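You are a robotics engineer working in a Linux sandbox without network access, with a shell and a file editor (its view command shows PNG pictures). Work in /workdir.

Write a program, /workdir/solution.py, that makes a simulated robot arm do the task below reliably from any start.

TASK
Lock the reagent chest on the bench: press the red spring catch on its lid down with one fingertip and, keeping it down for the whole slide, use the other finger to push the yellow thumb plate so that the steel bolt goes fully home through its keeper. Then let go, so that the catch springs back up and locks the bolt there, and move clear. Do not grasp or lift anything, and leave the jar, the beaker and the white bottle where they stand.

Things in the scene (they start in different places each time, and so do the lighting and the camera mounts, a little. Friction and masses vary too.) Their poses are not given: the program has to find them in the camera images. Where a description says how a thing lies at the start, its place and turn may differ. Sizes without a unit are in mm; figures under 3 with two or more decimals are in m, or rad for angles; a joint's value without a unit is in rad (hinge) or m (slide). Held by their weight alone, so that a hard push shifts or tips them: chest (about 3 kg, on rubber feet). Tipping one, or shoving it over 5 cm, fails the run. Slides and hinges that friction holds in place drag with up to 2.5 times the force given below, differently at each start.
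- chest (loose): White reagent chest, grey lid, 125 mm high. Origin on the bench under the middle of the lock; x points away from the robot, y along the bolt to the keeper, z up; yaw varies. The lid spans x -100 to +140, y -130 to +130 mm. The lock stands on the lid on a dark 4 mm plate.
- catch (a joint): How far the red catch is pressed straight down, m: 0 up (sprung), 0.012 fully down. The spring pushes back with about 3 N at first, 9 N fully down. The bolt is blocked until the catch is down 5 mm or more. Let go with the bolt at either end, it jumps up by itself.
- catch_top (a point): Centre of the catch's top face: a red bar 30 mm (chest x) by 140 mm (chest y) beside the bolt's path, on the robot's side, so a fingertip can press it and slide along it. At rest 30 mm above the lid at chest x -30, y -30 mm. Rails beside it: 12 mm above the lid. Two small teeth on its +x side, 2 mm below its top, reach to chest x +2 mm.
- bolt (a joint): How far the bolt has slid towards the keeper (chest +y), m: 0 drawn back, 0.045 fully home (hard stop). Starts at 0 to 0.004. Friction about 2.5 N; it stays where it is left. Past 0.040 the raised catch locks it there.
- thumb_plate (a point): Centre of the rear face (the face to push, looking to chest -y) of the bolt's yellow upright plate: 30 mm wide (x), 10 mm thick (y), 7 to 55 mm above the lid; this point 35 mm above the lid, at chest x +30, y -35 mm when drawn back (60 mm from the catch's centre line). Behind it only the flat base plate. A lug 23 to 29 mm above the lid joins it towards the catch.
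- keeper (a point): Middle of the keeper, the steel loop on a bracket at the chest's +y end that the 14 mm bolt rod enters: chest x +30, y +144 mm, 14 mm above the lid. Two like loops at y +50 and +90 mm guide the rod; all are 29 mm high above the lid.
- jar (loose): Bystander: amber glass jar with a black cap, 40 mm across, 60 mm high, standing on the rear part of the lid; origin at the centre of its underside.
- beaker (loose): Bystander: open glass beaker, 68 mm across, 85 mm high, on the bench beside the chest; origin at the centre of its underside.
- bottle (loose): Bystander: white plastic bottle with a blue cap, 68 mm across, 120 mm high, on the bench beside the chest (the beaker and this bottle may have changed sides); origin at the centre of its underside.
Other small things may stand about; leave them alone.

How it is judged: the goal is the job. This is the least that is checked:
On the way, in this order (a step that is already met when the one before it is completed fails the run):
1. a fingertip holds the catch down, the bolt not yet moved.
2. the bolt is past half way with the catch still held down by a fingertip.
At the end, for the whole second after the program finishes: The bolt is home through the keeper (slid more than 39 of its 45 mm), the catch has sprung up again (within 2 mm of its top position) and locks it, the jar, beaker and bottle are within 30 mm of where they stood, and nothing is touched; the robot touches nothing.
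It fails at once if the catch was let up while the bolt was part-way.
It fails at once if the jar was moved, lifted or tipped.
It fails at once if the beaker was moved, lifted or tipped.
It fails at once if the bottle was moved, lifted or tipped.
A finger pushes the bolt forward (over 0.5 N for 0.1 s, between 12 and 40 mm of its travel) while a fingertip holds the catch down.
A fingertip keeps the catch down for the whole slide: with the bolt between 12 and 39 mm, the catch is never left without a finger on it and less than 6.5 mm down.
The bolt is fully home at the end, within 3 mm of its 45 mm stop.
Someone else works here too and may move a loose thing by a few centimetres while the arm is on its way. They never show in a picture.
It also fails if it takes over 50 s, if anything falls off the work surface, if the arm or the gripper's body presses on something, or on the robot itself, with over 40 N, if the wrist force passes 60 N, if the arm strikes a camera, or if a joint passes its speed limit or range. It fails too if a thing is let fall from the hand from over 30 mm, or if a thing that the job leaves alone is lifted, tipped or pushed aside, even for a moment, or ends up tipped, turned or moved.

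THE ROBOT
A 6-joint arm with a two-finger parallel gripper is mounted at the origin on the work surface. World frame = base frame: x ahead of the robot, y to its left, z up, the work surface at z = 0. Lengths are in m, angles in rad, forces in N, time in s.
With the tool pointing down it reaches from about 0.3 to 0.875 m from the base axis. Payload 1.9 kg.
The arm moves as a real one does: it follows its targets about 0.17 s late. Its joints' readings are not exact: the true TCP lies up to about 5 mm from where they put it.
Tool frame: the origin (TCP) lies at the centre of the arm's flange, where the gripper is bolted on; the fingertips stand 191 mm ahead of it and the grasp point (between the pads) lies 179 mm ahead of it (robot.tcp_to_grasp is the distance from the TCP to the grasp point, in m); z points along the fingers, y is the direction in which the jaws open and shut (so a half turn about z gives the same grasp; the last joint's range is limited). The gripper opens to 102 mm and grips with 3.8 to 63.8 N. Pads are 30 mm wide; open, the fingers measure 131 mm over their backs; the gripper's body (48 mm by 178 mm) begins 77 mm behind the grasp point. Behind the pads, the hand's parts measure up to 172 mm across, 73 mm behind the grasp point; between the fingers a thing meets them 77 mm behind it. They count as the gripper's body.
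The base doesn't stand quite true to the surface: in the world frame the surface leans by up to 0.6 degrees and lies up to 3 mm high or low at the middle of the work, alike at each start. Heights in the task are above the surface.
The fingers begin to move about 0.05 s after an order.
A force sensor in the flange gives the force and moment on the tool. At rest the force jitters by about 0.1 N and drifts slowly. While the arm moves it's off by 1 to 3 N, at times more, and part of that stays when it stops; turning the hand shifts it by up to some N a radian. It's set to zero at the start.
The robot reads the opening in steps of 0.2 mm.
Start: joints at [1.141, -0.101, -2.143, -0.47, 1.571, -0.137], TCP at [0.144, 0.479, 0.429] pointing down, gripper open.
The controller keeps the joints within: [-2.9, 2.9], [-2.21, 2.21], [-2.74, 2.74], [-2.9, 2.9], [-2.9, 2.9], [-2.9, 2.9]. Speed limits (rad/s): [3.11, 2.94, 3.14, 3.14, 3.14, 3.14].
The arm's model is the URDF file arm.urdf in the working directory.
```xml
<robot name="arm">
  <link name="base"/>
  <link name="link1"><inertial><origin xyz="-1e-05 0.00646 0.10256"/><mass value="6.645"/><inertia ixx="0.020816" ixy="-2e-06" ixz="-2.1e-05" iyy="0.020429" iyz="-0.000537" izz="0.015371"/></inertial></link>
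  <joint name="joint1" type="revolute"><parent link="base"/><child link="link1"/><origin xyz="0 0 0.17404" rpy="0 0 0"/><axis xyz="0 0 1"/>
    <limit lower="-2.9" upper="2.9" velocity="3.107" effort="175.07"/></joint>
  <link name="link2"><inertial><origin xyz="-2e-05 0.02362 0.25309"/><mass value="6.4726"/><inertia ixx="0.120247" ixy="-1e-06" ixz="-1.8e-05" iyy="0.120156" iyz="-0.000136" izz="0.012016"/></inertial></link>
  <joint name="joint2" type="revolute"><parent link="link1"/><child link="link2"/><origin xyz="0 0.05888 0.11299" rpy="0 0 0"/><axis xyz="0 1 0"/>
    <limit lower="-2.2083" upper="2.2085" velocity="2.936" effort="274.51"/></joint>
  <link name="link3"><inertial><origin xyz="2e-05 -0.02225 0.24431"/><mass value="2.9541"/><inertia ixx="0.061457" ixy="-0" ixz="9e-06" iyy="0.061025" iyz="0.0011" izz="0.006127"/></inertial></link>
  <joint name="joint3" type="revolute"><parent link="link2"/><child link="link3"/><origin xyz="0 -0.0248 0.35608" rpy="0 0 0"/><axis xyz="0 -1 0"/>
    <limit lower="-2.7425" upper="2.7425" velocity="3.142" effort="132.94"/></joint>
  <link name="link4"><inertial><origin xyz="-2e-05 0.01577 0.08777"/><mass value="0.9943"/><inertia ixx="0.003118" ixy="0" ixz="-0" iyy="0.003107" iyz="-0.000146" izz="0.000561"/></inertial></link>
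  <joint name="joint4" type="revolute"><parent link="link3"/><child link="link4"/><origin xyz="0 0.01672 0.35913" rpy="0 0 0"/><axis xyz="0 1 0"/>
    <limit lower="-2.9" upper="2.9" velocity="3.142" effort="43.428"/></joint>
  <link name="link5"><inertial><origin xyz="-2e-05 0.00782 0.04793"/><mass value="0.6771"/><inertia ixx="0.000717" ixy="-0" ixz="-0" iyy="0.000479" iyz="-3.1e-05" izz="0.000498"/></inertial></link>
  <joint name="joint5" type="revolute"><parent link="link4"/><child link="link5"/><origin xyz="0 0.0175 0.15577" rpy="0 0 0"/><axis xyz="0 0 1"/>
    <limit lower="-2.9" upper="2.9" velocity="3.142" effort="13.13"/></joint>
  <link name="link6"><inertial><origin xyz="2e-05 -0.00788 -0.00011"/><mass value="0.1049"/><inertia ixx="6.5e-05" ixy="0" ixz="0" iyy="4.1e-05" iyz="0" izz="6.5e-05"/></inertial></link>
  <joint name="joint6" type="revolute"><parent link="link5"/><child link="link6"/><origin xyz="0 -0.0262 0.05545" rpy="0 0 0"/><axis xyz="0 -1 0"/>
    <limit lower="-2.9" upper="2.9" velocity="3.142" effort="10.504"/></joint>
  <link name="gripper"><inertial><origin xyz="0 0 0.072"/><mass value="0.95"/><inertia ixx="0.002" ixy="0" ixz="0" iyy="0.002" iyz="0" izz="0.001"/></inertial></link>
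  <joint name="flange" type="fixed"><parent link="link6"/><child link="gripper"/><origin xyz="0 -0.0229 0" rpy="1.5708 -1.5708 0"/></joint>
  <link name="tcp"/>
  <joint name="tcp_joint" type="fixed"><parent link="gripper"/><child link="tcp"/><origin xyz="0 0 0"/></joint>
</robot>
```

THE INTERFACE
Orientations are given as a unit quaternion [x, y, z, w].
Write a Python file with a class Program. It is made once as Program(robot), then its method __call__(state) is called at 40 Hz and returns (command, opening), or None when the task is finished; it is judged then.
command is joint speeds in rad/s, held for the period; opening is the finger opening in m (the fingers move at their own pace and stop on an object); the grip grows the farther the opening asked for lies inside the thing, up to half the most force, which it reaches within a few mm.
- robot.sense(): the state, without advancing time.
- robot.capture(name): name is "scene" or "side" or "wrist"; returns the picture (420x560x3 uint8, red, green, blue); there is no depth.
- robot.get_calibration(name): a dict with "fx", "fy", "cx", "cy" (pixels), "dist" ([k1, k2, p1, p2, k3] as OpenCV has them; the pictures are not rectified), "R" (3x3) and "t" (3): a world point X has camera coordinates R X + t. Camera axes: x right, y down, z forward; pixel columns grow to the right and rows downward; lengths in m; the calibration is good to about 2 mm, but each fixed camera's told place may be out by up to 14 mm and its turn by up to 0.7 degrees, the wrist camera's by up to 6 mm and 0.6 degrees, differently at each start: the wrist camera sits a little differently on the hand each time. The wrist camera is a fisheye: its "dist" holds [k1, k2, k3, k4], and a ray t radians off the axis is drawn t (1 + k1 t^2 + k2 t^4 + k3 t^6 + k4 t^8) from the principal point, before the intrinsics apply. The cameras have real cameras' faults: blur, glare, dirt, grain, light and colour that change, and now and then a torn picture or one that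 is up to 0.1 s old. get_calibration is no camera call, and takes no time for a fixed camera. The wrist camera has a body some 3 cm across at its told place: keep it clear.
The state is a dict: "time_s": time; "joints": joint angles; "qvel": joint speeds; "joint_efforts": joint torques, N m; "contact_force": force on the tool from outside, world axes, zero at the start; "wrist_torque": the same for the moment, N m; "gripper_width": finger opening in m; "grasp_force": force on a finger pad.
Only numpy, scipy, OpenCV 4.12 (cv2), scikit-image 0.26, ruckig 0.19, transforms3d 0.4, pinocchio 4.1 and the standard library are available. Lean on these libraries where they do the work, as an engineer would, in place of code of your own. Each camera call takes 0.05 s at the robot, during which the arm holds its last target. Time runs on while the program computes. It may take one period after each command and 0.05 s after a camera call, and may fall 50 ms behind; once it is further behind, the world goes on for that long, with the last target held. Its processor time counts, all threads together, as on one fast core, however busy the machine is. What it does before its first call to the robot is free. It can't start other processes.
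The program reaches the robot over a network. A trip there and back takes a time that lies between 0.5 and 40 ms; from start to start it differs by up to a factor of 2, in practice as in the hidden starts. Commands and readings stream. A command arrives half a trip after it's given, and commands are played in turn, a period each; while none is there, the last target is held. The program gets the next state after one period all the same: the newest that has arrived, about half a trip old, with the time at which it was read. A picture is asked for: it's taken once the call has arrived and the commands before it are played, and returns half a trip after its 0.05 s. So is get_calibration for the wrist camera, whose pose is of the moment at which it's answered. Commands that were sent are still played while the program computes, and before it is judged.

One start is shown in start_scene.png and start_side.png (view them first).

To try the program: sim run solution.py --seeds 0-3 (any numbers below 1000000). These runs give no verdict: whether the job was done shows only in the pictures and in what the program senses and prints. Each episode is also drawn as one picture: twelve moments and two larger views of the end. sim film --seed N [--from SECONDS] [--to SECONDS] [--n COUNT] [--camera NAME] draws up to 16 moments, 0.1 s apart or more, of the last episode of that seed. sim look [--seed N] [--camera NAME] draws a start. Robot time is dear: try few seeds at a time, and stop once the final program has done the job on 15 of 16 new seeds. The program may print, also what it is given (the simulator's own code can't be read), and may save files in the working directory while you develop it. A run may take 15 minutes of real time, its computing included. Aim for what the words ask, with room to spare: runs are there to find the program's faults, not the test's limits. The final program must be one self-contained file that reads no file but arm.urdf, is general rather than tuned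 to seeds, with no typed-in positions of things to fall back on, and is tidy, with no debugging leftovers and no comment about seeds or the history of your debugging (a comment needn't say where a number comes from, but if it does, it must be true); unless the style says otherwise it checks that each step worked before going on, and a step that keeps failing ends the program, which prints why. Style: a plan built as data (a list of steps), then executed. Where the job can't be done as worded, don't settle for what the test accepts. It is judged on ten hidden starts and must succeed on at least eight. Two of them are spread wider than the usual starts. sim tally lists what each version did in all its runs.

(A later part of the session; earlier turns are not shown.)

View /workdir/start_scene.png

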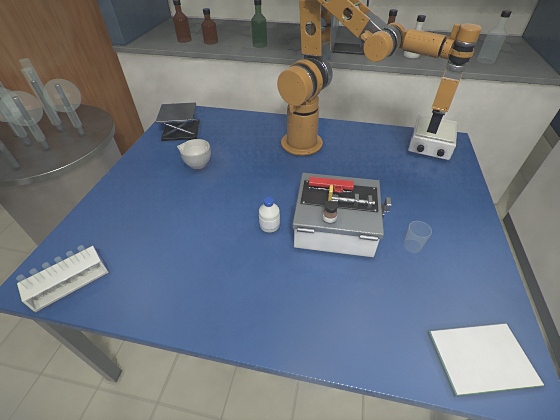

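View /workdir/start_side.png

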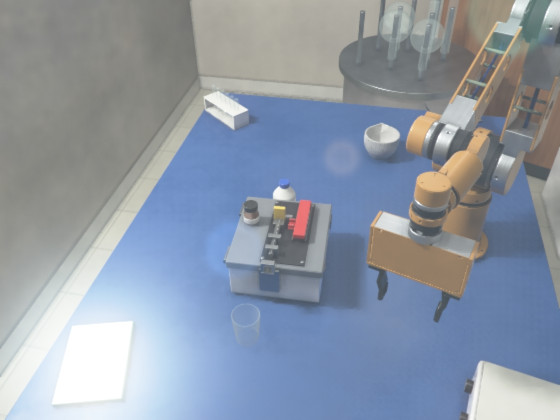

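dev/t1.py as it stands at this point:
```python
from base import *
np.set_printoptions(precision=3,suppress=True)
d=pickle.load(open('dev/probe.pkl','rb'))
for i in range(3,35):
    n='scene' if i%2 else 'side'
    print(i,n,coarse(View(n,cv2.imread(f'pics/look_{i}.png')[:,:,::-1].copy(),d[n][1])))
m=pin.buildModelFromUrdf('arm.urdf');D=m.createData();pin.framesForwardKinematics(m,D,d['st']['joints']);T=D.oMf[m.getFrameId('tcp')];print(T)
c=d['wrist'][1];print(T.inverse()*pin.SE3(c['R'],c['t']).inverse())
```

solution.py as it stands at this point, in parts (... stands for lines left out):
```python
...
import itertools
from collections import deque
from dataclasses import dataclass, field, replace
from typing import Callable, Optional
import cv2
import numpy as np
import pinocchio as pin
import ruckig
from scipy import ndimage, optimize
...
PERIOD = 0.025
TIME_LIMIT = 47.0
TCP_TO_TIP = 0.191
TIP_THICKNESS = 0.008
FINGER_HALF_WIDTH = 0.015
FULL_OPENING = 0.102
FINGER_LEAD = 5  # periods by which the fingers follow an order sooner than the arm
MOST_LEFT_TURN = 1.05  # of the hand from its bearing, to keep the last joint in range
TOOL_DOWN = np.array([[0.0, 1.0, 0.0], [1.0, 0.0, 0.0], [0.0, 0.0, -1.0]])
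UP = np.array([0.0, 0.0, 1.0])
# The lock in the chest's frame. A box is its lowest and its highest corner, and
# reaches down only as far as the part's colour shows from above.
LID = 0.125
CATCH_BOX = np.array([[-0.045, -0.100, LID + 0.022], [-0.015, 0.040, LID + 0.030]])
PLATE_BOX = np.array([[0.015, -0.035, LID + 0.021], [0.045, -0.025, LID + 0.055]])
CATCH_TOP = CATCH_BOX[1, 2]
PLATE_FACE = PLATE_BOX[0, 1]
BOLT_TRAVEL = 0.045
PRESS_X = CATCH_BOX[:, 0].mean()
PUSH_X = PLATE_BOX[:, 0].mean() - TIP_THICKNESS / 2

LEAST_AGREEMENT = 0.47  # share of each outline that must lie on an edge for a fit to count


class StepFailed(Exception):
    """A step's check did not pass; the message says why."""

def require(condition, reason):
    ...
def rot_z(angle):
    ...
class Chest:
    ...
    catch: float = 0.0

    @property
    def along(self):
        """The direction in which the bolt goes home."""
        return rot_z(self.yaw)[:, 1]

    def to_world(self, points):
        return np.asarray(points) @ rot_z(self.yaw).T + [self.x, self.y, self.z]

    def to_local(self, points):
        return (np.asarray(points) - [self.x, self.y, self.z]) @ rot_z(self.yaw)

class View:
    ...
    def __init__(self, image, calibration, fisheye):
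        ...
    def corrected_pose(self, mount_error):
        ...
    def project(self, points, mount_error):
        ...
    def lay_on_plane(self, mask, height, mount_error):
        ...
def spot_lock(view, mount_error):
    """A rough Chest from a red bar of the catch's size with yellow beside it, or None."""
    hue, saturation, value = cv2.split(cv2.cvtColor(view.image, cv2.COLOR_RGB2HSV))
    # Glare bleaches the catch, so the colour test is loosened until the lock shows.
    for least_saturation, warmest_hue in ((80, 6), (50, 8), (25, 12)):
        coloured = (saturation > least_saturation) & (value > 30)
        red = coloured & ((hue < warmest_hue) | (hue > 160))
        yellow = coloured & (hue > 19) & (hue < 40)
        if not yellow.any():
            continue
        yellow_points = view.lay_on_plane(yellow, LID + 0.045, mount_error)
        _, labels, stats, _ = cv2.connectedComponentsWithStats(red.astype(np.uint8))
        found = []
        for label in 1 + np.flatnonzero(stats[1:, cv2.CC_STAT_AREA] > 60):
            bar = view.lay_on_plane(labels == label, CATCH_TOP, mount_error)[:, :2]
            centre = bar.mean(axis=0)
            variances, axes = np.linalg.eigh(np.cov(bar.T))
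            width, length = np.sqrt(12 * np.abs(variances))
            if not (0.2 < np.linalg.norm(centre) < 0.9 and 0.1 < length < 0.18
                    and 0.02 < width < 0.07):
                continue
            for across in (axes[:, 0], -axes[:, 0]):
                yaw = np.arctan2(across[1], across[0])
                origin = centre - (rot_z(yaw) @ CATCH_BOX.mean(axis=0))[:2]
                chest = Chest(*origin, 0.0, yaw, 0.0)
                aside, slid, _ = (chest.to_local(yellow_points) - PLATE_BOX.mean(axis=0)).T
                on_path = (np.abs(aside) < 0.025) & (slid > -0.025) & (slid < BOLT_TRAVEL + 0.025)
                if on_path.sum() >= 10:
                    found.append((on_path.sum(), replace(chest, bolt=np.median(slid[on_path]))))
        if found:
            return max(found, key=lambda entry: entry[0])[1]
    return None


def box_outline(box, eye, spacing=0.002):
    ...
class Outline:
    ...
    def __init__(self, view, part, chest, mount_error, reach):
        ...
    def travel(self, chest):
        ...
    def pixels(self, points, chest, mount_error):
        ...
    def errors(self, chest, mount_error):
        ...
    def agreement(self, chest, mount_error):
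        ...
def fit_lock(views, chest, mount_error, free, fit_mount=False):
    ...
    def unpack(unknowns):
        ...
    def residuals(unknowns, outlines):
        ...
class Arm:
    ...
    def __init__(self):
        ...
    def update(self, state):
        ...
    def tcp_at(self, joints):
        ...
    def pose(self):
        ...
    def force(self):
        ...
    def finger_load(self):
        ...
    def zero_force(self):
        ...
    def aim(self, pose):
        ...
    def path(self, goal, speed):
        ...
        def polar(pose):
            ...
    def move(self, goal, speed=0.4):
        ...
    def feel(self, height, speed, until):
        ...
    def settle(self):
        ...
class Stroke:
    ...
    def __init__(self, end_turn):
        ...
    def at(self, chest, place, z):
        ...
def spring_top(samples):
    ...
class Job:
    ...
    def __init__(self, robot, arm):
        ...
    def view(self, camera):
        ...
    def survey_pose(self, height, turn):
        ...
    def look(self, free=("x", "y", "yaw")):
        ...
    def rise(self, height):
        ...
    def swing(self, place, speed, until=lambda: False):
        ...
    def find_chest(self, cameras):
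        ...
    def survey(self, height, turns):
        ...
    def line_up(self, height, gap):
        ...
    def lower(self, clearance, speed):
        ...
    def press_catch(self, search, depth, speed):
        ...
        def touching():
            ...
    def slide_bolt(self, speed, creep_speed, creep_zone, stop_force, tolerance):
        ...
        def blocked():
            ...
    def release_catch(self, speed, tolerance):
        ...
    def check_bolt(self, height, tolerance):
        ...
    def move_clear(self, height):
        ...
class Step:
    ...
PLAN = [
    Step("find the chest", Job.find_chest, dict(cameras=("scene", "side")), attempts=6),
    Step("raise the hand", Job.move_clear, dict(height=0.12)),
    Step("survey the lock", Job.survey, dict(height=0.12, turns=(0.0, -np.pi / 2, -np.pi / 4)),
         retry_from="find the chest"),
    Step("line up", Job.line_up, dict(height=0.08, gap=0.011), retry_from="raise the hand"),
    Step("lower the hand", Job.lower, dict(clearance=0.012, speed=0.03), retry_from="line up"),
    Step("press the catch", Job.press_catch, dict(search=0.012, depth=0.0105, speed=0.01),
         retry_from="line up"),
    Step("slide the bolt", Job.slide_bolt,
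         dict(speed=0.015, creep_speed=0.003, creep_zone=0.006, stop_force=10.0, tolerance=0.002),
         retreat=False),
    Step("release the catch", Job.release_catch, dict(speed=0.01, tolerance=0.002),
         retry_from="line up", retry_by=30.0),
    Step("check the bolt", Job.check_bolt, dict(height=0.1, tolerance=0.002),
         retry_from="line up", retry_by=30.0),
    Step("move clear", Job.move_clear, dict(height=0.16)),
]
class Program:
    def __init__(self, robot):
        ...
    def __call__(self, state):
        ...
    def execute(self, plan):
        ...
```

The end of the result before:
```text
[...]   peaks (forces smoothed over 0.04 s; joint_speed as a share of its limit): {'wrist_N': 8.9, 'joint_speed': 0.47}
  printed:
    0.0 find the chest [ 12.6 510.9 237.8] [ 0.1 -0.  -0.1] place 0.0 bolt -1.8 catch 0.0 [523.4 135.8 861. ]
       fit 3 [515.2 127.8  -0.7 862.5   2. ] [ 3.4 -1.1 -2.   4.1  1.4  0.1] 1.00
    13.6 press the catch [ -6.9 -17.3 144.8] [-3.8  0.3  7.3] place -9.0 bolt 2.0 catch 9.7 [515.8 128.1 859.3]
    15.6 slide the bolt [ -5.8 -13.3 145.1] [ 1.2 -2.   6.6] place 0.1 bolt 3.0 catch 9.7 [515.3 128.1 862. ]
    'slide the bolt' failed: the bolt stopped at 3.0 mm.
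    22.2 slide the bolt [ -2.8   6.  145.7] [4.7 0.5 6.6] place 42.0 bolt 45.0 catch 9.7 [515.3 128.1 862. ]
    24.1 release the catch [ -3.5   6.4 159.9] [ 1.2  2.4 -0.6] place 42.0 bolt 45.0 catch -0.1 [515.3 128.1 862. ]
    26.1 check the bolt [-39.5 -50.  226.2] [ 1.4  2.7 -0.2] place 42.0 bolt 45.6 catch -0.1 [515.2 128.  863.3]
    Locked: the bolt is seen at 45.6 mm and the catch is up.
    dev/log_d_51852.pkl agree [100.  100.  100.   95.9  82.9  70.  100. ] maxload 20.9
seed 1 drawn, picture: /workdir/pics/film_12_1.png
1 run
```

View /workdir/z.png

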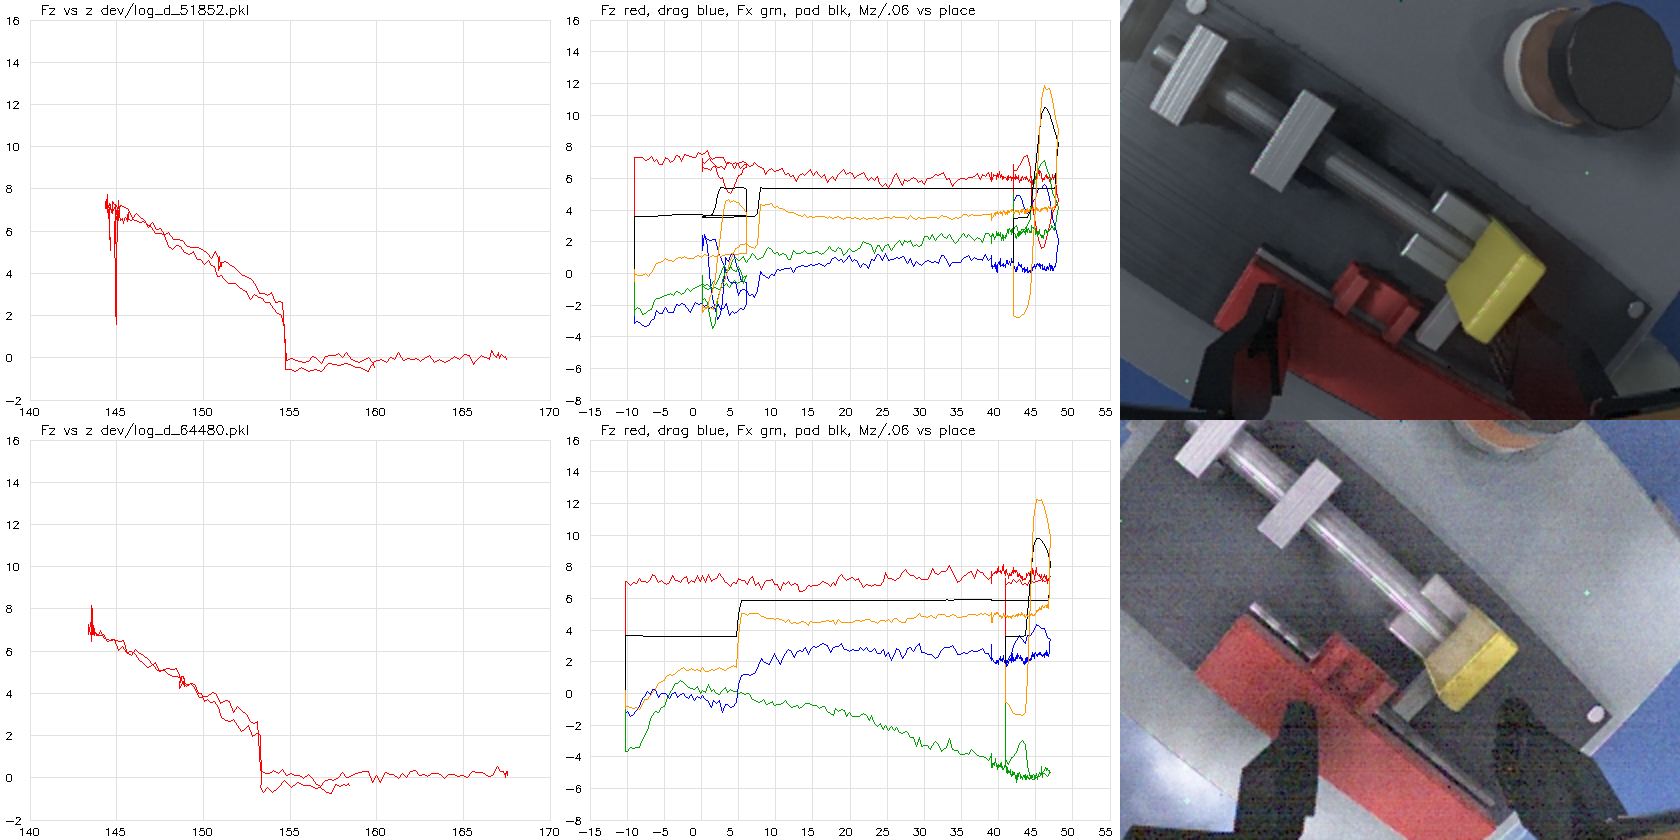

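```bash
cd /workdir; cat > dev/t8.py <<'E'
import sys,glob,pickle; sys.path.insert(0,'.')
from solution import *
d=pickle.load(open('dev/probe.pkl','rb'));Z=np.zeros(6)
V=[View(cv2.imread(f'pics/look_{i}.png')[:,:,::-1].copy(),d['scene' if i%2 else 'side'][1],False) for i in range(3,35)]
for f in glob.glob('dev/log_[bcd]*.pkl'): V+=[View(s[1],s[2],s[0]=='wrist') for s in pickle.load(open(f,'rb'))[1][:7]]
H=[];R=[];miss=0
for v in V:
    c=spot_lock(v,Z)
    if not c: miss+=1; continue
    hsv=cv2.cvtColor(v.image,cv2.COLOR_RGB2HSV)
    for out,p,col in((H,[.03,-.03+c.bolt,LID+.045],v.yellowness),(R,[-.03,-.05,LID+.03],v.redness)):
        x,y=v.project(c.to_world(p),Z)[0].astype(int); w=np.s_[y-5:y+6,x-5:x+6]; m=col[w]>.7*col[w].max()
        out.append(int(np.median((hsv[w][m][:,0].astype(int)+90)%180-90)))
print(len(V),miss,np.unique(H,return_counts=True),np.unique(R,return_counts=True))
E
python3 dev/t8.py; sed -n '/^class Arm/,$p' solution.py; awk 'length>100' solution.py
```

```text
88 1 (array([20, 21, 22, 23, 24, 25, 26, 27, 28, 29, 31]), array([ 7,  6,  7,  7, 10,  5,  9,  8, 18,  8,  2])) (array([-2, -1,  0,  1,  2]), array([ 1, 16, 41, 22,  7]))
class Arm:
    """Moves the downward-pointing hand. Motions are generators of joint speeds."""

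    def __init__(self):
        self.model = pin.buildModelFromUrdf("arm.urdf")
        self.data = self.model.createData()
        self.tcp = self.model.getFrameId("tcp")
        self.state = None
        self.joint_target = None
        self.target = None
        self.opening = FULL_OPENING
        self.forces = deque(maxlen=6)
        self.force_zero = np.zeros(3)

    def update(self, state):
        self.state = state
        self.forces.append(np.asarray(state["contact_force"]))
        if self.target is None:
            self.joint_target = np.array(state["joints"])
            self.target = self.pose

    def tcp_at(self, joints):
        pin.forwardKinematics(self.model, self.data, np.asarray(joints))
        return pin.updateFramePlacement(self.model, self.data, self.tcp)

    @property
    def pose(self):
        """The hand pose according to the joint readings."""
        tcp = self.tcp_at(self.state["joints"])
        return np.r_[tcp.act(TCP_TO_TIP * UP), np.arctan2(tcp.rotation[1, 1], tcp.rotation[0, 1])]

    @property
    def force(self):
        """The force on the hand since it was last zeroed, lightly smoothed."""
        return np.mean(list(self.forces)[-2:], axis=0) - self.force_zero

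    @property
    def finger_load(self):
        """The load on both fingers together; the gripper reports their mean."""
        return 2.0 * self.state["grasp_force"]

    def zero_force(self):
        self.force_zero = np.mean(self.forces, axis=0)

    def aim(self, pose):
        """The joint speeds that take the target to a nearby hand pose in one period."""
        goal = pin.SE3(rot_z(pose[3]) @ TOOL_DOWN, pose[:3] + TCP_TO_TIP * UP)
        joints = self.joint_target.copy()
        for _ in range(3):
            error = pin.log6(self.tcp_at(joints).actInv(goal)).vector
            jacobian = pin.computeFrameJacobian(self.model, self.data, joints, self.tcp)
            joints += np.linalg.solve(jacobian, error)
        speeds = (joints - self.joint_target) / PERIOD
        require(np.all(np.abs(joints) < self.model.upperPositionLimit - 0.03)
                and np.all(np.abs(speeds) < 0.85 * self.model.velocityLimit),
                "the move is beyond the arm's reach")
        self.joint_target, self.target = joints, pose
        return speeds

    def path(self, goal, speed):
        """Hand poses up to goal, planned in polar coordinates so as to swing round the base."""
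        def polar(pose):
            return [np.hypot(pose[0], pose[1]), np.arctan2(pose[1], pose[0]), pose[2], pose[3]]

        request = ruckig.InputParameter(4)
        request.current_position, request.target_position = polar(self.target), polar(goal)
        request.max_velocity = [speed, min(0.8, speed / np.hypot(*goal[:2])), speed, 1.5]
        request.max_acceleration = [0.6, 1.5, 0.6, 4.0]
        request.max_jerk = [4.0, 10.0, 4.0, 25.0]
        trajectory = ruckig.Trajectory(4)
        ruckig.Ruckig(4).calculate(request, trajectory)
        for time in np.arange(PERIOD, trajectory.duration + PERIOD, PERIOD):
            radius, bearing, z, yaw = trajectory.at_time(min(time, trajectory.duration))[0]
            yield np.array([radius * np.cos(bearing), radius * np.sin(bearing), z, yaw])

    def move(self, goal, speed=0.4):
        for pose in self.path(goal, speed):
            yield self.aim(pose)

    def feel(self, height, speed, until):
        """Go straight up or down to a height; stop early, and return True, if until() holds."""
        start = self.target
        count = int(abs(height - start[2]) / (speed * PERIOD)) + 1
        catching_up = [height] * 10
        for z in [*np.linspace(start[2], height, count + 1)[1:], *catching_up]:
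            yield self.aim(np.r_[start[:2], z, start[3]])
            if until():
                # The arm trails its target, so the target is drawn back to the hand.
                for back in np.linspace(z, self.pose[2], 3)[1:]:
                    yield self.aim(np.r_[start[:2], back, start[3]])
                return True
        return False

    def settle(self):
        """Wait until arm and fingers have been still for longer than a picture can be old."""
        still = 0
        for count in range(60):
            yield np.zeros(6)
            quiet = (np.abs(self.state["qvel"]).max() < 0.01
                     and abs(self.state["gripper_width"] - self.opening) < 0.001)
            still = still + 1 if quiet else 0
            if still >= 6 and count >= 10:
                return


class Stroke:
    """The pivoting motion, in the chest's frame.

    A place on the stroke is named by the bolt travel at which the leading edge of
    the pushing pad would touch the thumb plate. The hand's turn is measured from
    jaws square across the lock, and grows to end_turn as the bolt comes home.
    """

    def __init__(self, end_turn):
        self.end_turn = end_turn
        ahead = (PUSH_X - PRESS_X) * np.tan(end_turn) + FINGER_HALF_WIDTH / np.cos(end_turn)
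        self.pivot = np.array([PRESS_X, PLATE_FACE + BOLT_TRAVEL - ahead])

    def at(self, chest, place, z):
        """The hand pose and the opening for a place on the stroke, at world height z."""
        dx, dy = np.array([PUSH_X, PLATE_FACE + place]) - self.pivot
        span = np.sqrt(dx ** 2 + dy ** 2 - FINGER_HALF_WIDTH ** 2)
        turn = np.arctan2(dy, dx) - np.arctan2(FINGER_HALF_WIDTH, span)
        opening = span - TIP_THICKNESS / 2
        middle = np.r_[self.pivot, 0.0] + rot_z(turn)[:, 0] * (span - opening / 2)
        return np.r_[chest.to_world(middle)[:2], z, chest.yaw + turn], opening


def spring_top(samples):
    """The height at which the catch's spring sets in, from (height, upward force) samples."""
    heights, forces = np.array(samples).T
    tops = np.arange(heights.min(), heights.max() + 0.0001, 0.0001)
    depths = tops[:, None] - heights
    spring = (depths > 0) * (3.0 + 500.0 * depths)
    return tops[np.argmin(np.var(forces - spring, axis=1))]


# ------------------------------------------------------------------ steps

class Job:
    """What is known of the scene, and the actions that the plan is made of."""

    def __init__(self, robot, arm):
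        self.robot, self.arm = robot, arm
        self.chest = None
        self.mount_error = np.zeros(6)
        self.stroke = None
        self.place = None         # where on the stroke the hand has been sent
        self.catch_height = None  # hand height at which the fingertip meets the catch
        self.catch_load = None    # force of the pressed catch on the fingertip

    def view(self, camera):
        return View(self.robot.capture(camera), self.robot.get_calibration(camera),
                    fisheye=camera == "wrist")

    def survey_pose(self, height, turn):
        """A pose from which the wrist camera sees the whole lock past the open fingers."""
        return np.r_[self.chest.to_world([-0.04, -0.05, 0.0])[:2], LID + height,
                     self.chest.yaw + min(turn, self.stroke.end_turn)]

    def look(self, free=("x", "y", "yaw")):
        """Come to rest and update the chest from the wrist camera."""
        yield from self.arm.settle()
        for _ in range(4):
            view = self.view("wrist")
            guesses = [self.chest]
            if spotted := spot_lock(view, self.mount_error):
                guesses.append(replace(self.chest, **{name: getattr(spotted, name) for name in free}))
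            fits = [fit_lock([view], guess, self.mount_error, free) for guess in guesses]
            chest, _, agreement = max(fits, key=lambda fit: fit[2])
            if agreement > LEAST_AGREEMENT:
                self.chest = chest
                return view
            yield np.zeros(6)
        raise StepFailed("the wrist camera cannot make out the lock")

    def rise(self, height):
        """Go straight up until the fingertips are at least this high above the lid."""
        x, y, z, yaw = self.arm.target
        yield from self.arm.move(np.array([x, y, max(z, LID + height), yaw]), speed=0.2)

    def swing(self, place, speed, until=lambda: False):
        """Pivot to a place on the stroke; stop early, and return True, if until() holds."""
        arm, z = self.arm, self.arm.target[2]
        openings = deque([arm.opening] * FINGER_LEAD)
        count = int(abs(place - self.place) / (speed * PERIOD)) + 1
        catching_up = [place] * 10
        for step in [*np.linspace(self.place, place, count + 1)[1:], *catching_up]:
            pose, opening = self.stroke.at(self.chest, step, z)
            openings.append(opening)
            self.place, arm.opening = step, openings.popleft()
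            yield arm.aim(pose)
            if until():
                return True
        return False

    def find_chest(self, cameras):
        """Place the chest roughly, from the fixed cameras, and choose the stroke."""
        yield np.zeros(6)
        spotted = [spot_lock(self.view(camera), np.zeros(6)) for camera in cameras]
        spotted = [chest for chest in spotted if chest]
        require(spotted, "no fixed camera shows the lock")
        first, last = spotted[0], spotted[-1]
        self.chest = first
        if np.hypot(first.x - last.x, first.y - last.y) < 0.08:
            self.chest = replace(first, x=(first.x + last.x) / 2, y=(first.y + last.y) / 2)
        x, y, _ = self.chest.to_world(CATCH_BOX.mean(axis=0))
        turn_left = MOST_LEFT_TURN - (self.chest.yaw - np.arctan2(y, x))
        require(turn_left > -0.55, "the chest is turned too far for the wrist")
        self.stroke = Stroke(min(turn_left, 0.0))

    def survey(self, height, turns):
        """See the lock with the hand turned several ways, which shows how the camera sits."""
        free = ("x", "y", "z", "yaw", "bolt")
        self.arm.opening = FULL_OPENING
        views = []
        for turn in turns:
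            yield from self.arm.move(self.survey_pose(height, turn))
            views.append((yield from self.look(free)))
        chest, mount_error, agreement = fit_lock(views, replace(self.chest, z=0.0), np.zeros(6),
                                                 free, fit_mount=True)
        require(agreement > LEAST_AGREEMENT and np.linalg.norm(mount_error[:3]) < 0.012,
                "the views of the lock disagree")
        self.chest, self.mount_error = chest, mount_error

    def line_up(self, height, gap):
        """Hover with one finger over the catch and the other a gap behind the thumb plate."""
        arm = self.arm
        yield from self.rise(height)
        self.chest = replace(self.chest, catch=0.0)
        self.place = self.chest.bolt - gap
        for _ in range(3):
            pose, arm.opening = self.stroke.at(self.chest, self.place, LID + height)
            yield from arm.move(pose)
            yield from self.look()
            miss = self.stroke.at(self.chest, self.place, LID + height)[0] - pose
            if np.linalg.norm(miss[:2]) < 0.002 and abs(miss[3]) < 0.02:
                require(abs(arm.state["gripper_width"] - arm.opening) < 0.002,
                        "the fingers did not reach their opening")
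                return
        raise StepFailed("the hand does not come to rest over the lock")

    def lower(self, clearance, speed):
        """Go down to just above the catch and see that the lock is still there."""
        arm = self.arm
        z = self.chest.z + CATCH_TOP + clearance
        arm.zero_force()
        hit = yield from arm.feel(z, speed, lambda: arm.force[2] > 4.0)
        require(not hit, "a finger met something above the catch")
        yield from self.look()
        pose, _ = self.stroke.at(self.chest, self.place, z)
        require(np.linalg.norm((pose - arm.target)[:2]) < 0.004, "the chest has been moved")
        yield from arm.move(pose)

    def press_catch(self, search, depth, speed):
        """Feel for the catch's top, press it, and check that its spring pushes back."""
        arm, samples = self.arm, []

        def touching():
            samples.append((arm.pose[2], arm.force[2]))
            return arm.force[2] > 4.0

        arm.zero_force()
        seen_at = self.chest.z + CATCH_TOP
        touched = yield from arm.feel(seen_at - search, speed, touching)
        require(touched, "the fingertip did not meet the catch")
        self.catch_height = spring_top(samples)
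        hit = yield from arm.feel(self.catch_height - depth, speed, lambda: arm.force[2] > 16.0)
        require(not hit, "the fingertip met something rigid")
        self.catch_load = arm.finger_load
        require(self.catch_load > 4.5, "the catch's spring is not felt")
        self.chest = replace(self.chest, catch=self.catch_height - arm.pose[2])
        require(self.chest.catch > 0.0075, "the catch is not far enough down")

    def slide_bolt(self, speed, creep_speed, creep_zone, stop_force, tolerance):
        """Push the bolt along, creep on to its stop and leave the plate, all with the catch held.

        Unless the stop is felt where it belongs, the camera has to show the bolt home.
        """
        def blocked():
            require(self.arm.finger_load > self.catch_load / 2, "the fingertip has lost the catch")
            return self.arm.finger_load - self.catch_load > stop_force

        yield from self.swing(BOLT_TRAVEL - creep_zone, speed, blocked)
        stopped = yield from self.swing(BOLT_TRAVEL + creep_zone, creep_speed, blocked)
        self.chest = replace(self.chest, bolt=min(self.place, BOLT_TRAVEL))
        yield from self.swing(self.place - creep_zone, speed)
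        if not (stopped and self.chest.bolt > BOLT_TRAVEL - tolerance):
            yield from self.look(("x", "y", "yaw", "bolt"))
        require(self.chest.bolt > BOLT_TRAVEL - tolerance,
                f"the bolt stopped at {1000 * self.chest.bolt:.1f} mm")

    def release_catch(self, speed, tolerance):
        """Lift slowly and feel the catch follow the fingertip all the way up."""
        arm, samples = self.arm, []
        yield from arm.feel(self.catch_height + 0.005, speed,
                            lambda: samples.append((arm.pose[2], arm.force[2])))
        self.chest = replace(self.chest, catch=self.catch_height - spring_top(samples))
        require(self.chest.catch < tolerance, "the catch did not spring back up")

    def check_bolt(self, height, tolerance):
        """See from above that the bolt has stayed home."""
        yield from self.rise(height)
        self.arm.opening = FULL_OPENING
        yield from self.arm.move(self.survey_pose(height, 0.0))
        yield from self.look(("x", "y", "yaw", "bolt"))
        require(self.chest.bolt > BOLT_TRAVEL - tolerance,
                f"the bolt stands at {1000 * self.chest.bolt:.1f} mm")

    def move_clear(self, height):
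        """Come to rest with the fingertips well above everything on the bench."""
        yield from self.rise(height)
        yield from self.arm.settle()
        require(self.arm.pose[2] > LID + height - 0.01, "the hand did not rise")


# ------------------------------------------------------------------ plan

@dataclass(frozen=True)
class Step:
    """An action of Job with its arguments. Heights are of the fingertips above the lid."""
    name: str
    action: Callable
    args: dict = field(default_factory=dict)
    retry_from: Optional[str] = None  # where the plan resumes after a failure; None: here
    retry_by: float = TIME_LIMIT      # the latest time at which a retry can still finish
    attempts: int = 3
    retreat: bool = True              # whether the hand may be lifted on giving up


PLAN = [
    Step("find the chest", Job.find_chest, dict(cameras=("scene", "side")), attempts=6),
    Step("raise the hand", Job.move_clear, dict(height=0.12)),
    Step("survey the lock", Job.survey, dict(height=0.12, turns=(0.0, -np.pi / 2, -np.pi / 4)),
         retry_from="find the chest"),
    Step("line up", Job.line_up, dict(height=0.08, gap=0.011), retry_from="raise the hand"),
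    Step("lower the hand", Job.lower, dict(clearance=0.012, speed=0.03), retry_from="line up"),
    Step("press the catch", Job.press_catch, dict(search=0.012, depth=0.0105, speed=0.01),
         retry_from="line up"),
    Step("slide the bolt", Job.slide_bolt,
         dict(speed=0.015, creep_speed=0.003, creep_zone=0.006, stop_force=10.0, tolerance=0.002),
         retreat=False),
    Step("release the catch", Job.release_catch, dict(speed=0.01, tolerance=0.002),
         retry_from="line up", retry_by=30.0),
    Step("check the bolt", Job.check_bolt, dict(height=0.1, tolerance=0.002),
         retry_from="line up", retry_by=30.0),
    Step("move clear", Job.move_clear, dict(height=0.16)),
]


class Program:
    def __init__(self, robot):
        self.arm = Arm()
        self.job = Job(robot, self.arm)
        self.commands = self.execute(PLAN)

    def __call__(self, state):
        self.arm.update(state)
        if state["time_s"] > TIME_LIMIT:
            print("Stopped: out of time.")
            return None
        speeds = next(self.commands, None)
        return None if speeds is None else (speeds, self.arm.opening)

    def execute(self, plan):
        names = [step.name for step in plan]
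        failures = dict.fromkeys(names, 0)
        index = 0
        while index < len(plan):
            step = plan[index]
            try:
                yield from step.action(self.job, **step.args)
                index += 1
            except StepFailed as reason:
                failures[step.name] += 1
                print(f"'{step.name}' failed: {reason}.")
                late = self.arm.state["time_s"] > step.retry_by
                if late or failures[step.name] == step.attempts:
                    print("Stopped:", "no time to try again." if late else "it keeps failing.")
                    if step.retreat:
                        yield from self.job.rise(height=0.1)
                    return
                index = names.index(step.retry_from or step.name)
        print(f"Locked: the bolt is seen at {1000 * self.job.chest.bolt:.1f} mm and the catch is up.")
                guesses.append(replace(self.chest, **{name: getattr(spotted, name) for name in free}))
        print(f"Locked: the bolt is seen at {1000 * self.job.chest.bolt:.1f} mm and the catch is up.")
```

```bash
cd /workdir; python3 - <<'E'
s=open('solution.py').read()
def rep(a,b):
    global s
    assert s.count(a)==1,a
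    s=s.replace(a,b)
def between(a,b,new):
    global s
    i=s.index(a); j=s.index(b,i); s=s[:i]+new+s[j:]
rep("(hue > 19)","(hue > 14)")
between("            for across in (axes","        if found:",'''            across = axes[:, 0] * np.sign(axes[:, 0] @ centre)  # chest x points away from the robot
            yaw = np.arctan2(across[1], across[0])
            origin = centre - (rot_z(yaw) @ CATCH_BOX.mean(axis=0))[:2]
            chest = Chest(*origin, 0.0, yaw, 0.0)
            aside, slid, _ = (chest.to_local(yellow_points) - PLATE_BOX.mean(axis=0)).T
            on_path = (np.abs(aside) < 0.025) & (slid > -0.025) & (slid < BOLT_TRAVEL + 0.025)
            if on_path.sum() >= 10:
                found.append((on_path.sum(), replace(chest, bolt=np.median(slid[on_path]))))
''')
between("    @property\n    def along","    def to_world","")
rep('''                guesses.append(replace(self.chest, **{name: getattr(spotted, name) for name in free}))
''','''                afresh = {name: getattr(spotted, name) for name in free}
                guesses.append(replace(self.chest, **afresh))
''')
rep('''print(f"Locked: the bolt is seen at {1000 * self.job.chest.bolt:.1f} mm and the catch is up.")''','''chest = self.job.chest
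        print(f"Locked: bolt seen at {1000 * chest.bolt:.1f} mm, "
              f"catch felt within {1000 * abs(chest.catch):.1f} mm of its top.")''')
rep("lambda: arm.force[2] > 4.0)","lambda: arm.finger_load > 2.0 or arm.force[2] > 8.0)")
rep("return arm.force[2] > 4.0","return arm.finger_load > 4.0 or arm.force[2] > 8.0")
rep('''        yield from arm.feel(self.catch_height + 0.005, speed,
                            lambda: samples.append((arm.pose[2], arm.force[2])))
''','''        for speeds in arm.feel(self.catch_height + 0.005, speed):
            yield speeds
            samples.append((arm.pose[2], arm.force[2]))
''')
rep("def feel(self, height, speed, until):","def feel(self, height, speed, until=lambda: False):")
rep("(3.0 + 500.0 * depths)","(SPRING_PRELOAD + SPRING_RATE * depths)")
rep("BOLT_TRAVEL = 0.045\n","BOLT_TRAVEL = 0.045\nSPRING_PRELOAD = 3.0\nSPRING_RATE = 500.0\n")
open('solution.py','w').write(s)
E
awk 'length>100' solution.py; python3 dev/t8.py; sim run solution.py --seeds 100-105
```

```text
88 1 (array([20, 21, 22, 23, 24, 25, 26, 27, 28, 29, 31]), array([ 7,  6,  7,  7, 10,  5,  9,  8, 18,  8,  2])) (array([-2, -1,  0,  1,  2]), array([ 1, 16, 41, 22,  7]))
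seed 100: ran (26.25 s, 0.19 s of it while the program computed)
  peaks (forces smoothed over 0.04 s; joint_speed as a share of its limit): {'wrist_N': 16.55, 'joint_speed': 0.47}
  printed:
    Locked: bolt seen at 44.9 mm, catch felt within 0.1 mm of its top.
seed 101: ran (27.79 s, 0.28 s of it while the program computed)
  peaks (forces smoothed over 0.04 s; joint_speed as a share of its limit): {'wrist_N': 9.88, 'joint_speed': 0.47}
  printed:
    Locked: bolt seen at 45.2 mm, catch felt within 0.1 mm of its top.
seed 102: ran (26.45 s, 0.27 s of it while the program computed)
  peaks (forces smoothed over 0.04 s; joint_speed as a share of its limit): {'wrist_N': 14.34, 'joint_speed': 0.48}
  printed:
    Locked: bolt seen at 45.1 mm, catch felt within 0.1 mm of its top.
seed 103: ran (27.81 s, 0.42 s of it while the program computed)
  peaks (forces smoothed over 0.04 s; joint_speed as a share of its limit): {'wrist_N': 9.13, 'joint_speed': 0.47}
  printed:
    Locked: bolt seen at 45.1 mm, catch felt within 0.1 mm of its top.
seed 104: ran (25.96 s, 0.23 s of it while the program computed)
  peaks (forces smoothed over 0.04 s; joint_speed as a share of its limit): {'wrist_N': 15.35, 'joint_speed': 0.47}
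  printed:
    Locked: bolt seen at 44.8 mm, catch felt within 0.0 mm of its top.
seed 105: ran (27.2 s, 0.45 s of it while the program computed)
  peaks (forces smoothed over 0.04 s; joint_speed as a share of its limit): {'wrist_N': 8.81, 'joint_speed': 0.48}
  printed:
    Locked: bolt seen at 44.9 mm, catch felt within 0.3 mm of its top.
seed 100 drawn, picture: /workdir/pics/film_18_100.png
seed 101 drawn, picture: /workdir/pics/film_18_101.png
seed 102 drawn, picture: /workdir/pics/film_18_102.png
seed 103 drawn, picture: /workdir/pics/film_18_103.png
seed 104 drawn, picture: /workdir/pics/film_18_104.png
seed 105 drawn, picture: /workdir/pics/film_18_105.png
6 run
```

View /workdir/pics/film_18_100.png

```bash
cd /workdir; p=$(sim film --seed 102 --from 10.5 --to 22.5 --n 12 --camera wrist | grep -o '/workdir.*png'); cp $p z.png; sim tally | tail -3
```

View /workdir/z.png

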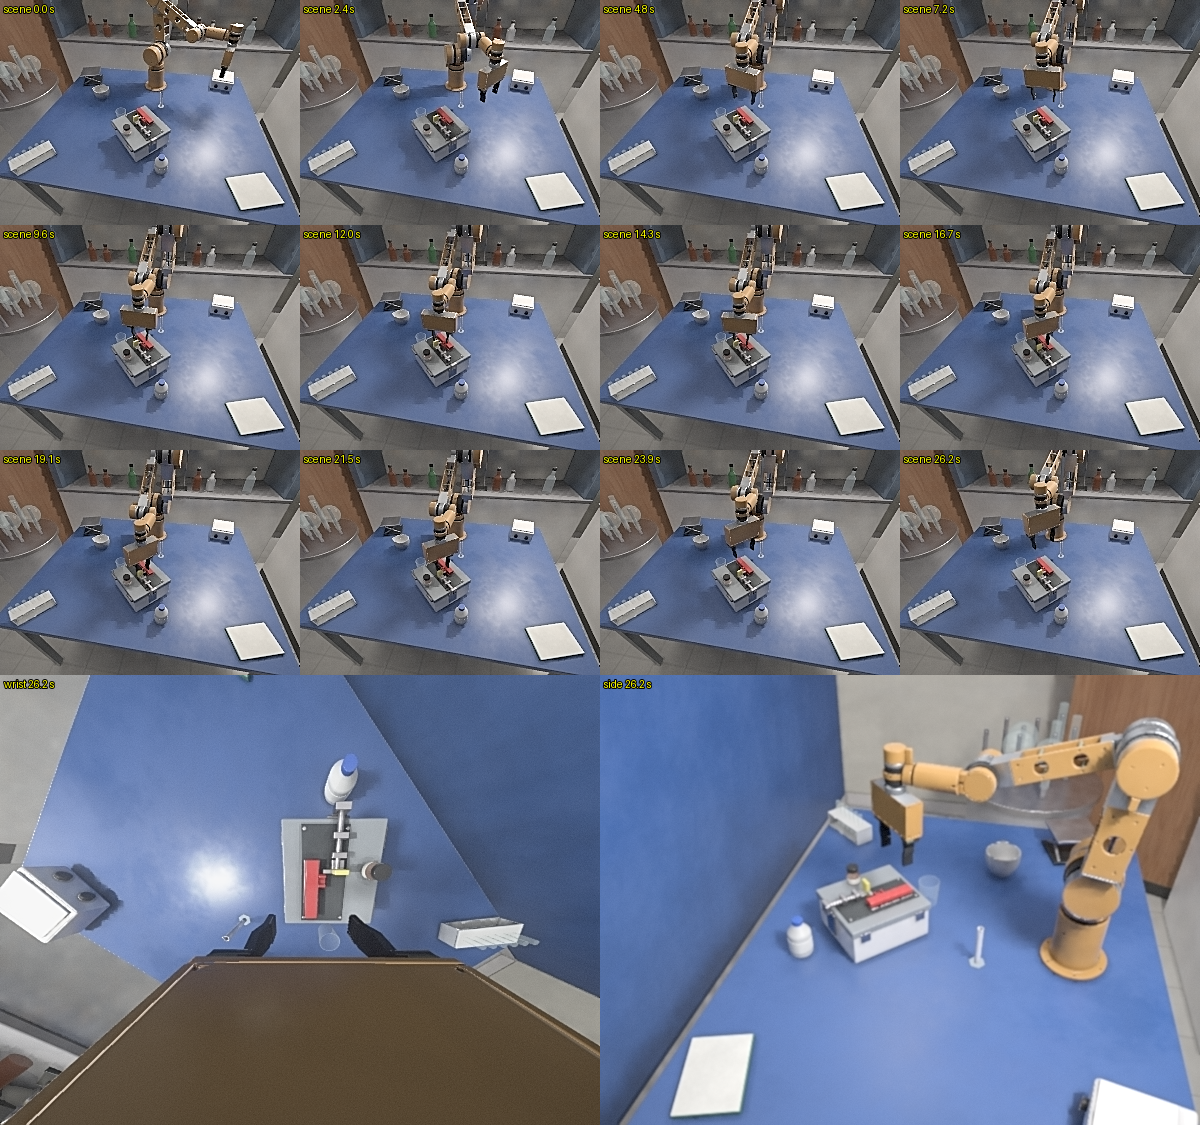

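```text
version 6, dev/traced.py: 1 runs, on seeds 6; peak wrist force 10 N, highest fall 0 mm, largest shift of a thing to be left alone 0 mm
version 7, dev/traced.py: 1 runs, on seeds 1; peak wrist force 9 N, highest fall 0 mm, largest shift of a thing to be left alone 0 mm
version 8, solution.py as it stands: 6 runs, on seeds 100-105; peak wrist force 17 N, highest fall 0 mm, largest shift of a thing to be left alone 0 mm
```

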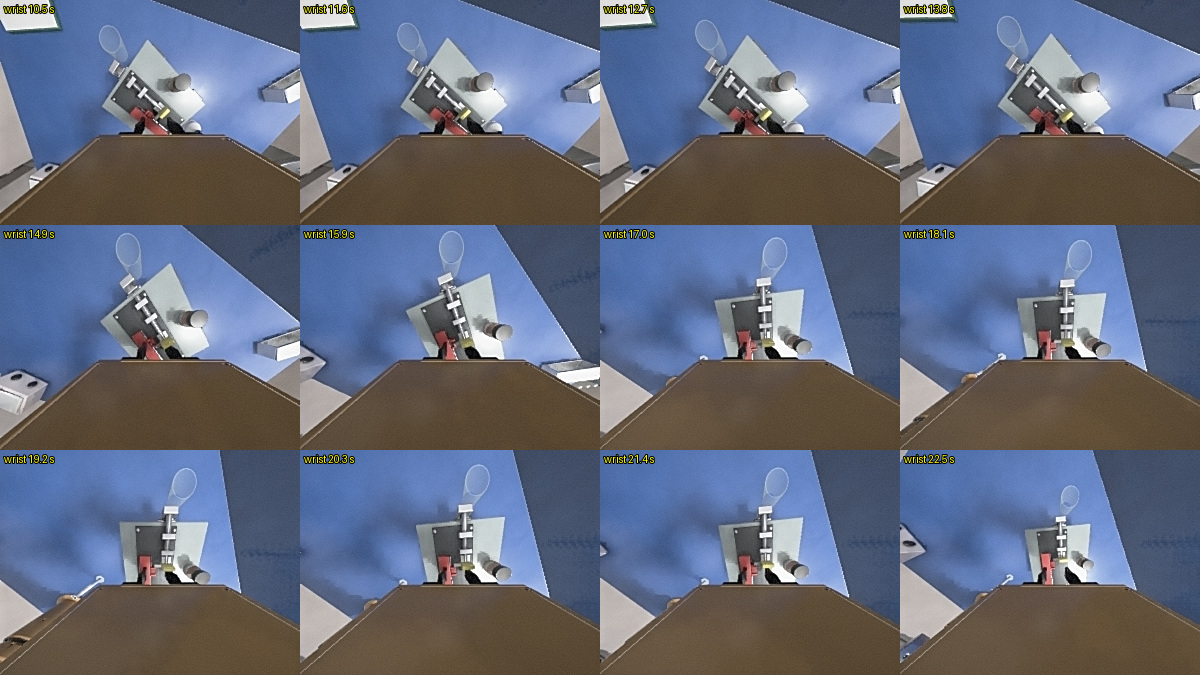

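```bash
cd /workdir; sim run solution.py --seeds 106-110 | grep -v drawn
```

```text
seed 106: ran (27.81 s, 0.17 s of it while the program computed)
  peaks (forces smoothed over 0.04 s; joint_speed as a share of its limit): {'wrist_N': 11.19, 'joint_speed': 0.47}
  printed:
    Locked: bolt seen at 45.1 mm, catch felt within 0.1 mm of its top.
seed 107: ran (27.97 s, 0.22 s of it while the program computed)
  peaks (forces smoothed over 0.04 s; joint_speed as a share of its limit): {'wrist_N': 8.92, 'joint_speed': 0.47}
  printed:
    Locked: bolt seen at 45.6 mm, catch felt within 0.3 mm of its top.
seed 108: ran (27.6 s, 0.14 s of it while the program computed)
  peaks (forces smoothed over 0.04 s; joint_speed as a share of its limit): {'wrist_N': 9.31, 'joint_speed': 0.47}
  printed:
    Locked: bolt seen at 44.9 mm, catch felt within 0.2 mm of its top.
seed 109: ran (26.91 s, 0.2 s of it while the program computed)
  peaks (forces smoothed over 0.04 s; joint_speed as a share of its limit): {'wrist_N': 11.25, 'joint_speed': 0.46}
  printed:
    Locked: bolt seen at 45.6 mm, catch felt within 0.1 mm of its top.
seed 110: ran (27.85 s, 0.19 s of it while the program computed)
  peaks (forces smoothed over 0.04 s; joint_speed as a share of its limit): {'wrist_N': 11.22, 'joint_speed': 0.48}
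  printed:
    Locked: bolt seen at 45.3 mm, catch felt within 0.0 mm of its top.
5 run
```

```bash
cd /workdir; sim run solution.py --seeds 111-115 | grep -v drawn; sim tally; python3 -c "
import cv2,glob,numpy as np
I=[]
for s in range(100,116):
  f=[g for g in glob.glob(f'pics/film_*_{s}.png') if cv2.imread(g).shape[0]>1000][0]
  I.append(cv2.resize(cv2.imread(f)[765:965,230:430],None,fx=1.8,fy=1.8,interpolation=cv2.INTER_CUBIC))
cv2.imwrite('z.png',np.vstack([np.hstack(I[i:i+4]) for i in range(0,16,4)]))"
```

View /workdir/z.png

```text
seed 111: ran (27.37 s, 0.17 s of it while the program computed)
  peaks (forces smoothed over 0.04 s; joint_speed as a share of its limit): {'wrist_N': 9.01, 'joint_speed': 0.47}
  printed:
    Locked: bolt seen at 45.0 mm, catch felt within 0.1 mm of its top.
seed 112: ran (26.79 s, 0.31 s of it while the program computed)
  peaks (forces smoothed over 0.04 s; joint_speed as a share of its limit): {'wrist_N': 13.03, 'joint_speed': 0.48}
  printed:
    Locked: bolt seen at 45.2 mm, catch felt within 0.1 mm of its top.
seed 113: ran (27.82 s, 0.23 s of it while the program computed)
  peaks (forces smoothed over 0.04 s; joint_speed as a share of its limit): {'wrist_N': 9.51, 'joint_speed': 0.47}
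  printed:
    Locked: bolt seen at 45.2 mm, catch felt within 0.3 mm of its top.
seed 114: ran (28.33 s, 0.39 s of it while the program computed)
  peaks (forces smoothed over 0.04 s; joint_speed as a share of its limit): {'wrist_N': 8.71, 'joint_speed': 0.47}
  printed:
    Locked: bolt seen at 45.2 mm, catch felt within 0.3 mm of its top.
seed 115: ran (27.08 s, 0.26 s of it while the program computed)
  peaks (forces smoothed over 0.04 s; joint_speed as a share of its limit): {'wrist_N': 8.48, 'joint_speed': 0.48}
  printed:
    Locked: bolt seen at 44.7 mm, catch felt within 0.1 mm of its top.
5 run
version 1, dev/probe.py: 1 runs, on seeds 0; peak wrist force 0 N, highest fall 0 mm, largest shift of a thing to be left alone 0 mm
version 2, dev/explore.py: 2 runs, on seeds 0-1; peak wrist force 1 N, highest fall 0 mm, largest shift of a thing to be left alone 0 mm
version 3, dev/traced.py: 1 runs, on seeds 0; peak wrist force 18 N, highest fall 0 mm, largest shift of a thing to be left alone 2 mm
version 4, dev/traced.py: 2 runs, on seeds 0-1; peak wrist force 18 N, highest fall 0 mm, largest shift of a thing to be left alone 0 mm
version 5, dev/traced.py: 4 runs, on seeds 2-5; peak wrist force 18 N, highest fall 0 mm, largest shift of a thing to be left alone 0 mm
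version 6, dev/traced.py: 1 runs, on seeds 6; peak wrist force 10 N, highest fall 0 mm, largest shift of a thing to be left alone 0 mm
version 7, dev/traced.py: 1 runs, on seeds 1; peak wrist force 9 N, highest fall 0 mm, largest shift of a thing to be left alone 0 mm
version 8, solution.py as it stands: 16 runs, on seeds 100-115; peak wrist force 17 N, highest fall 0 mm, largest shift of a thing to be left alone 0 mm
```

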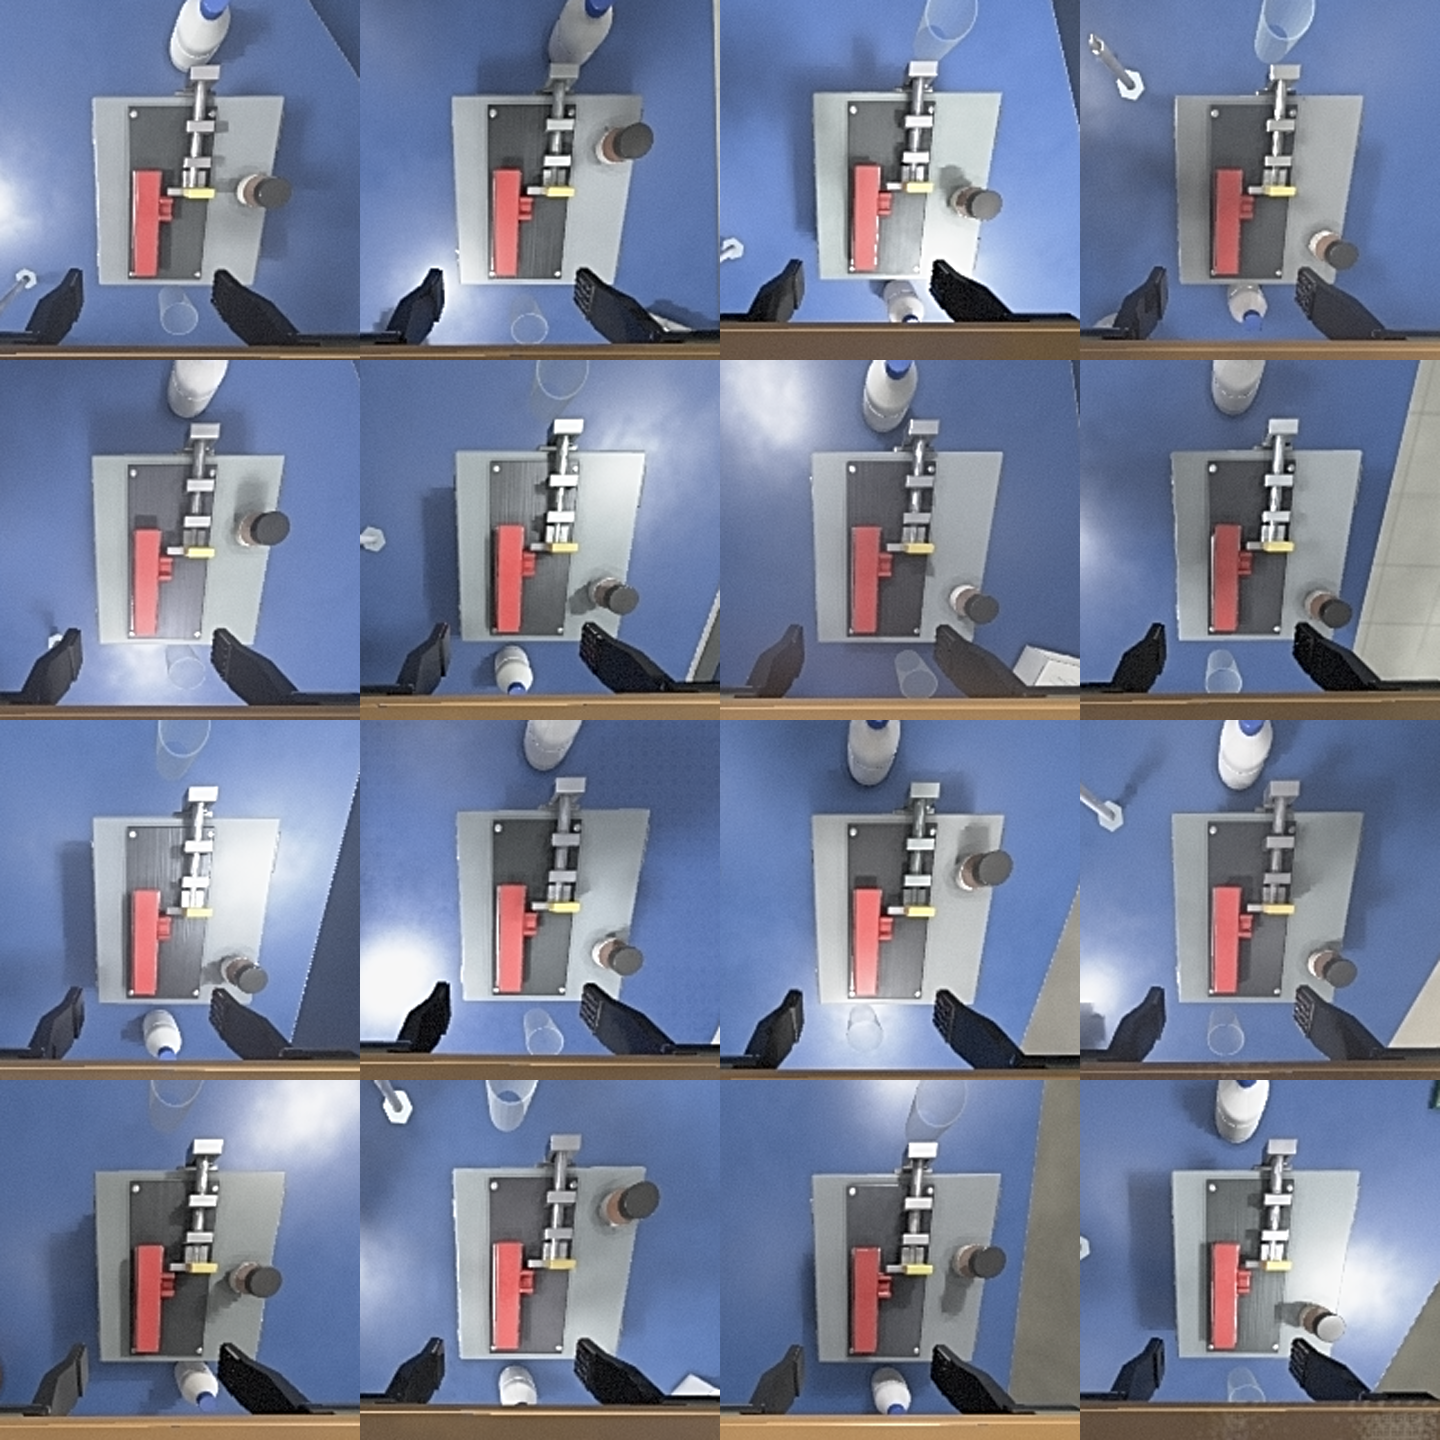

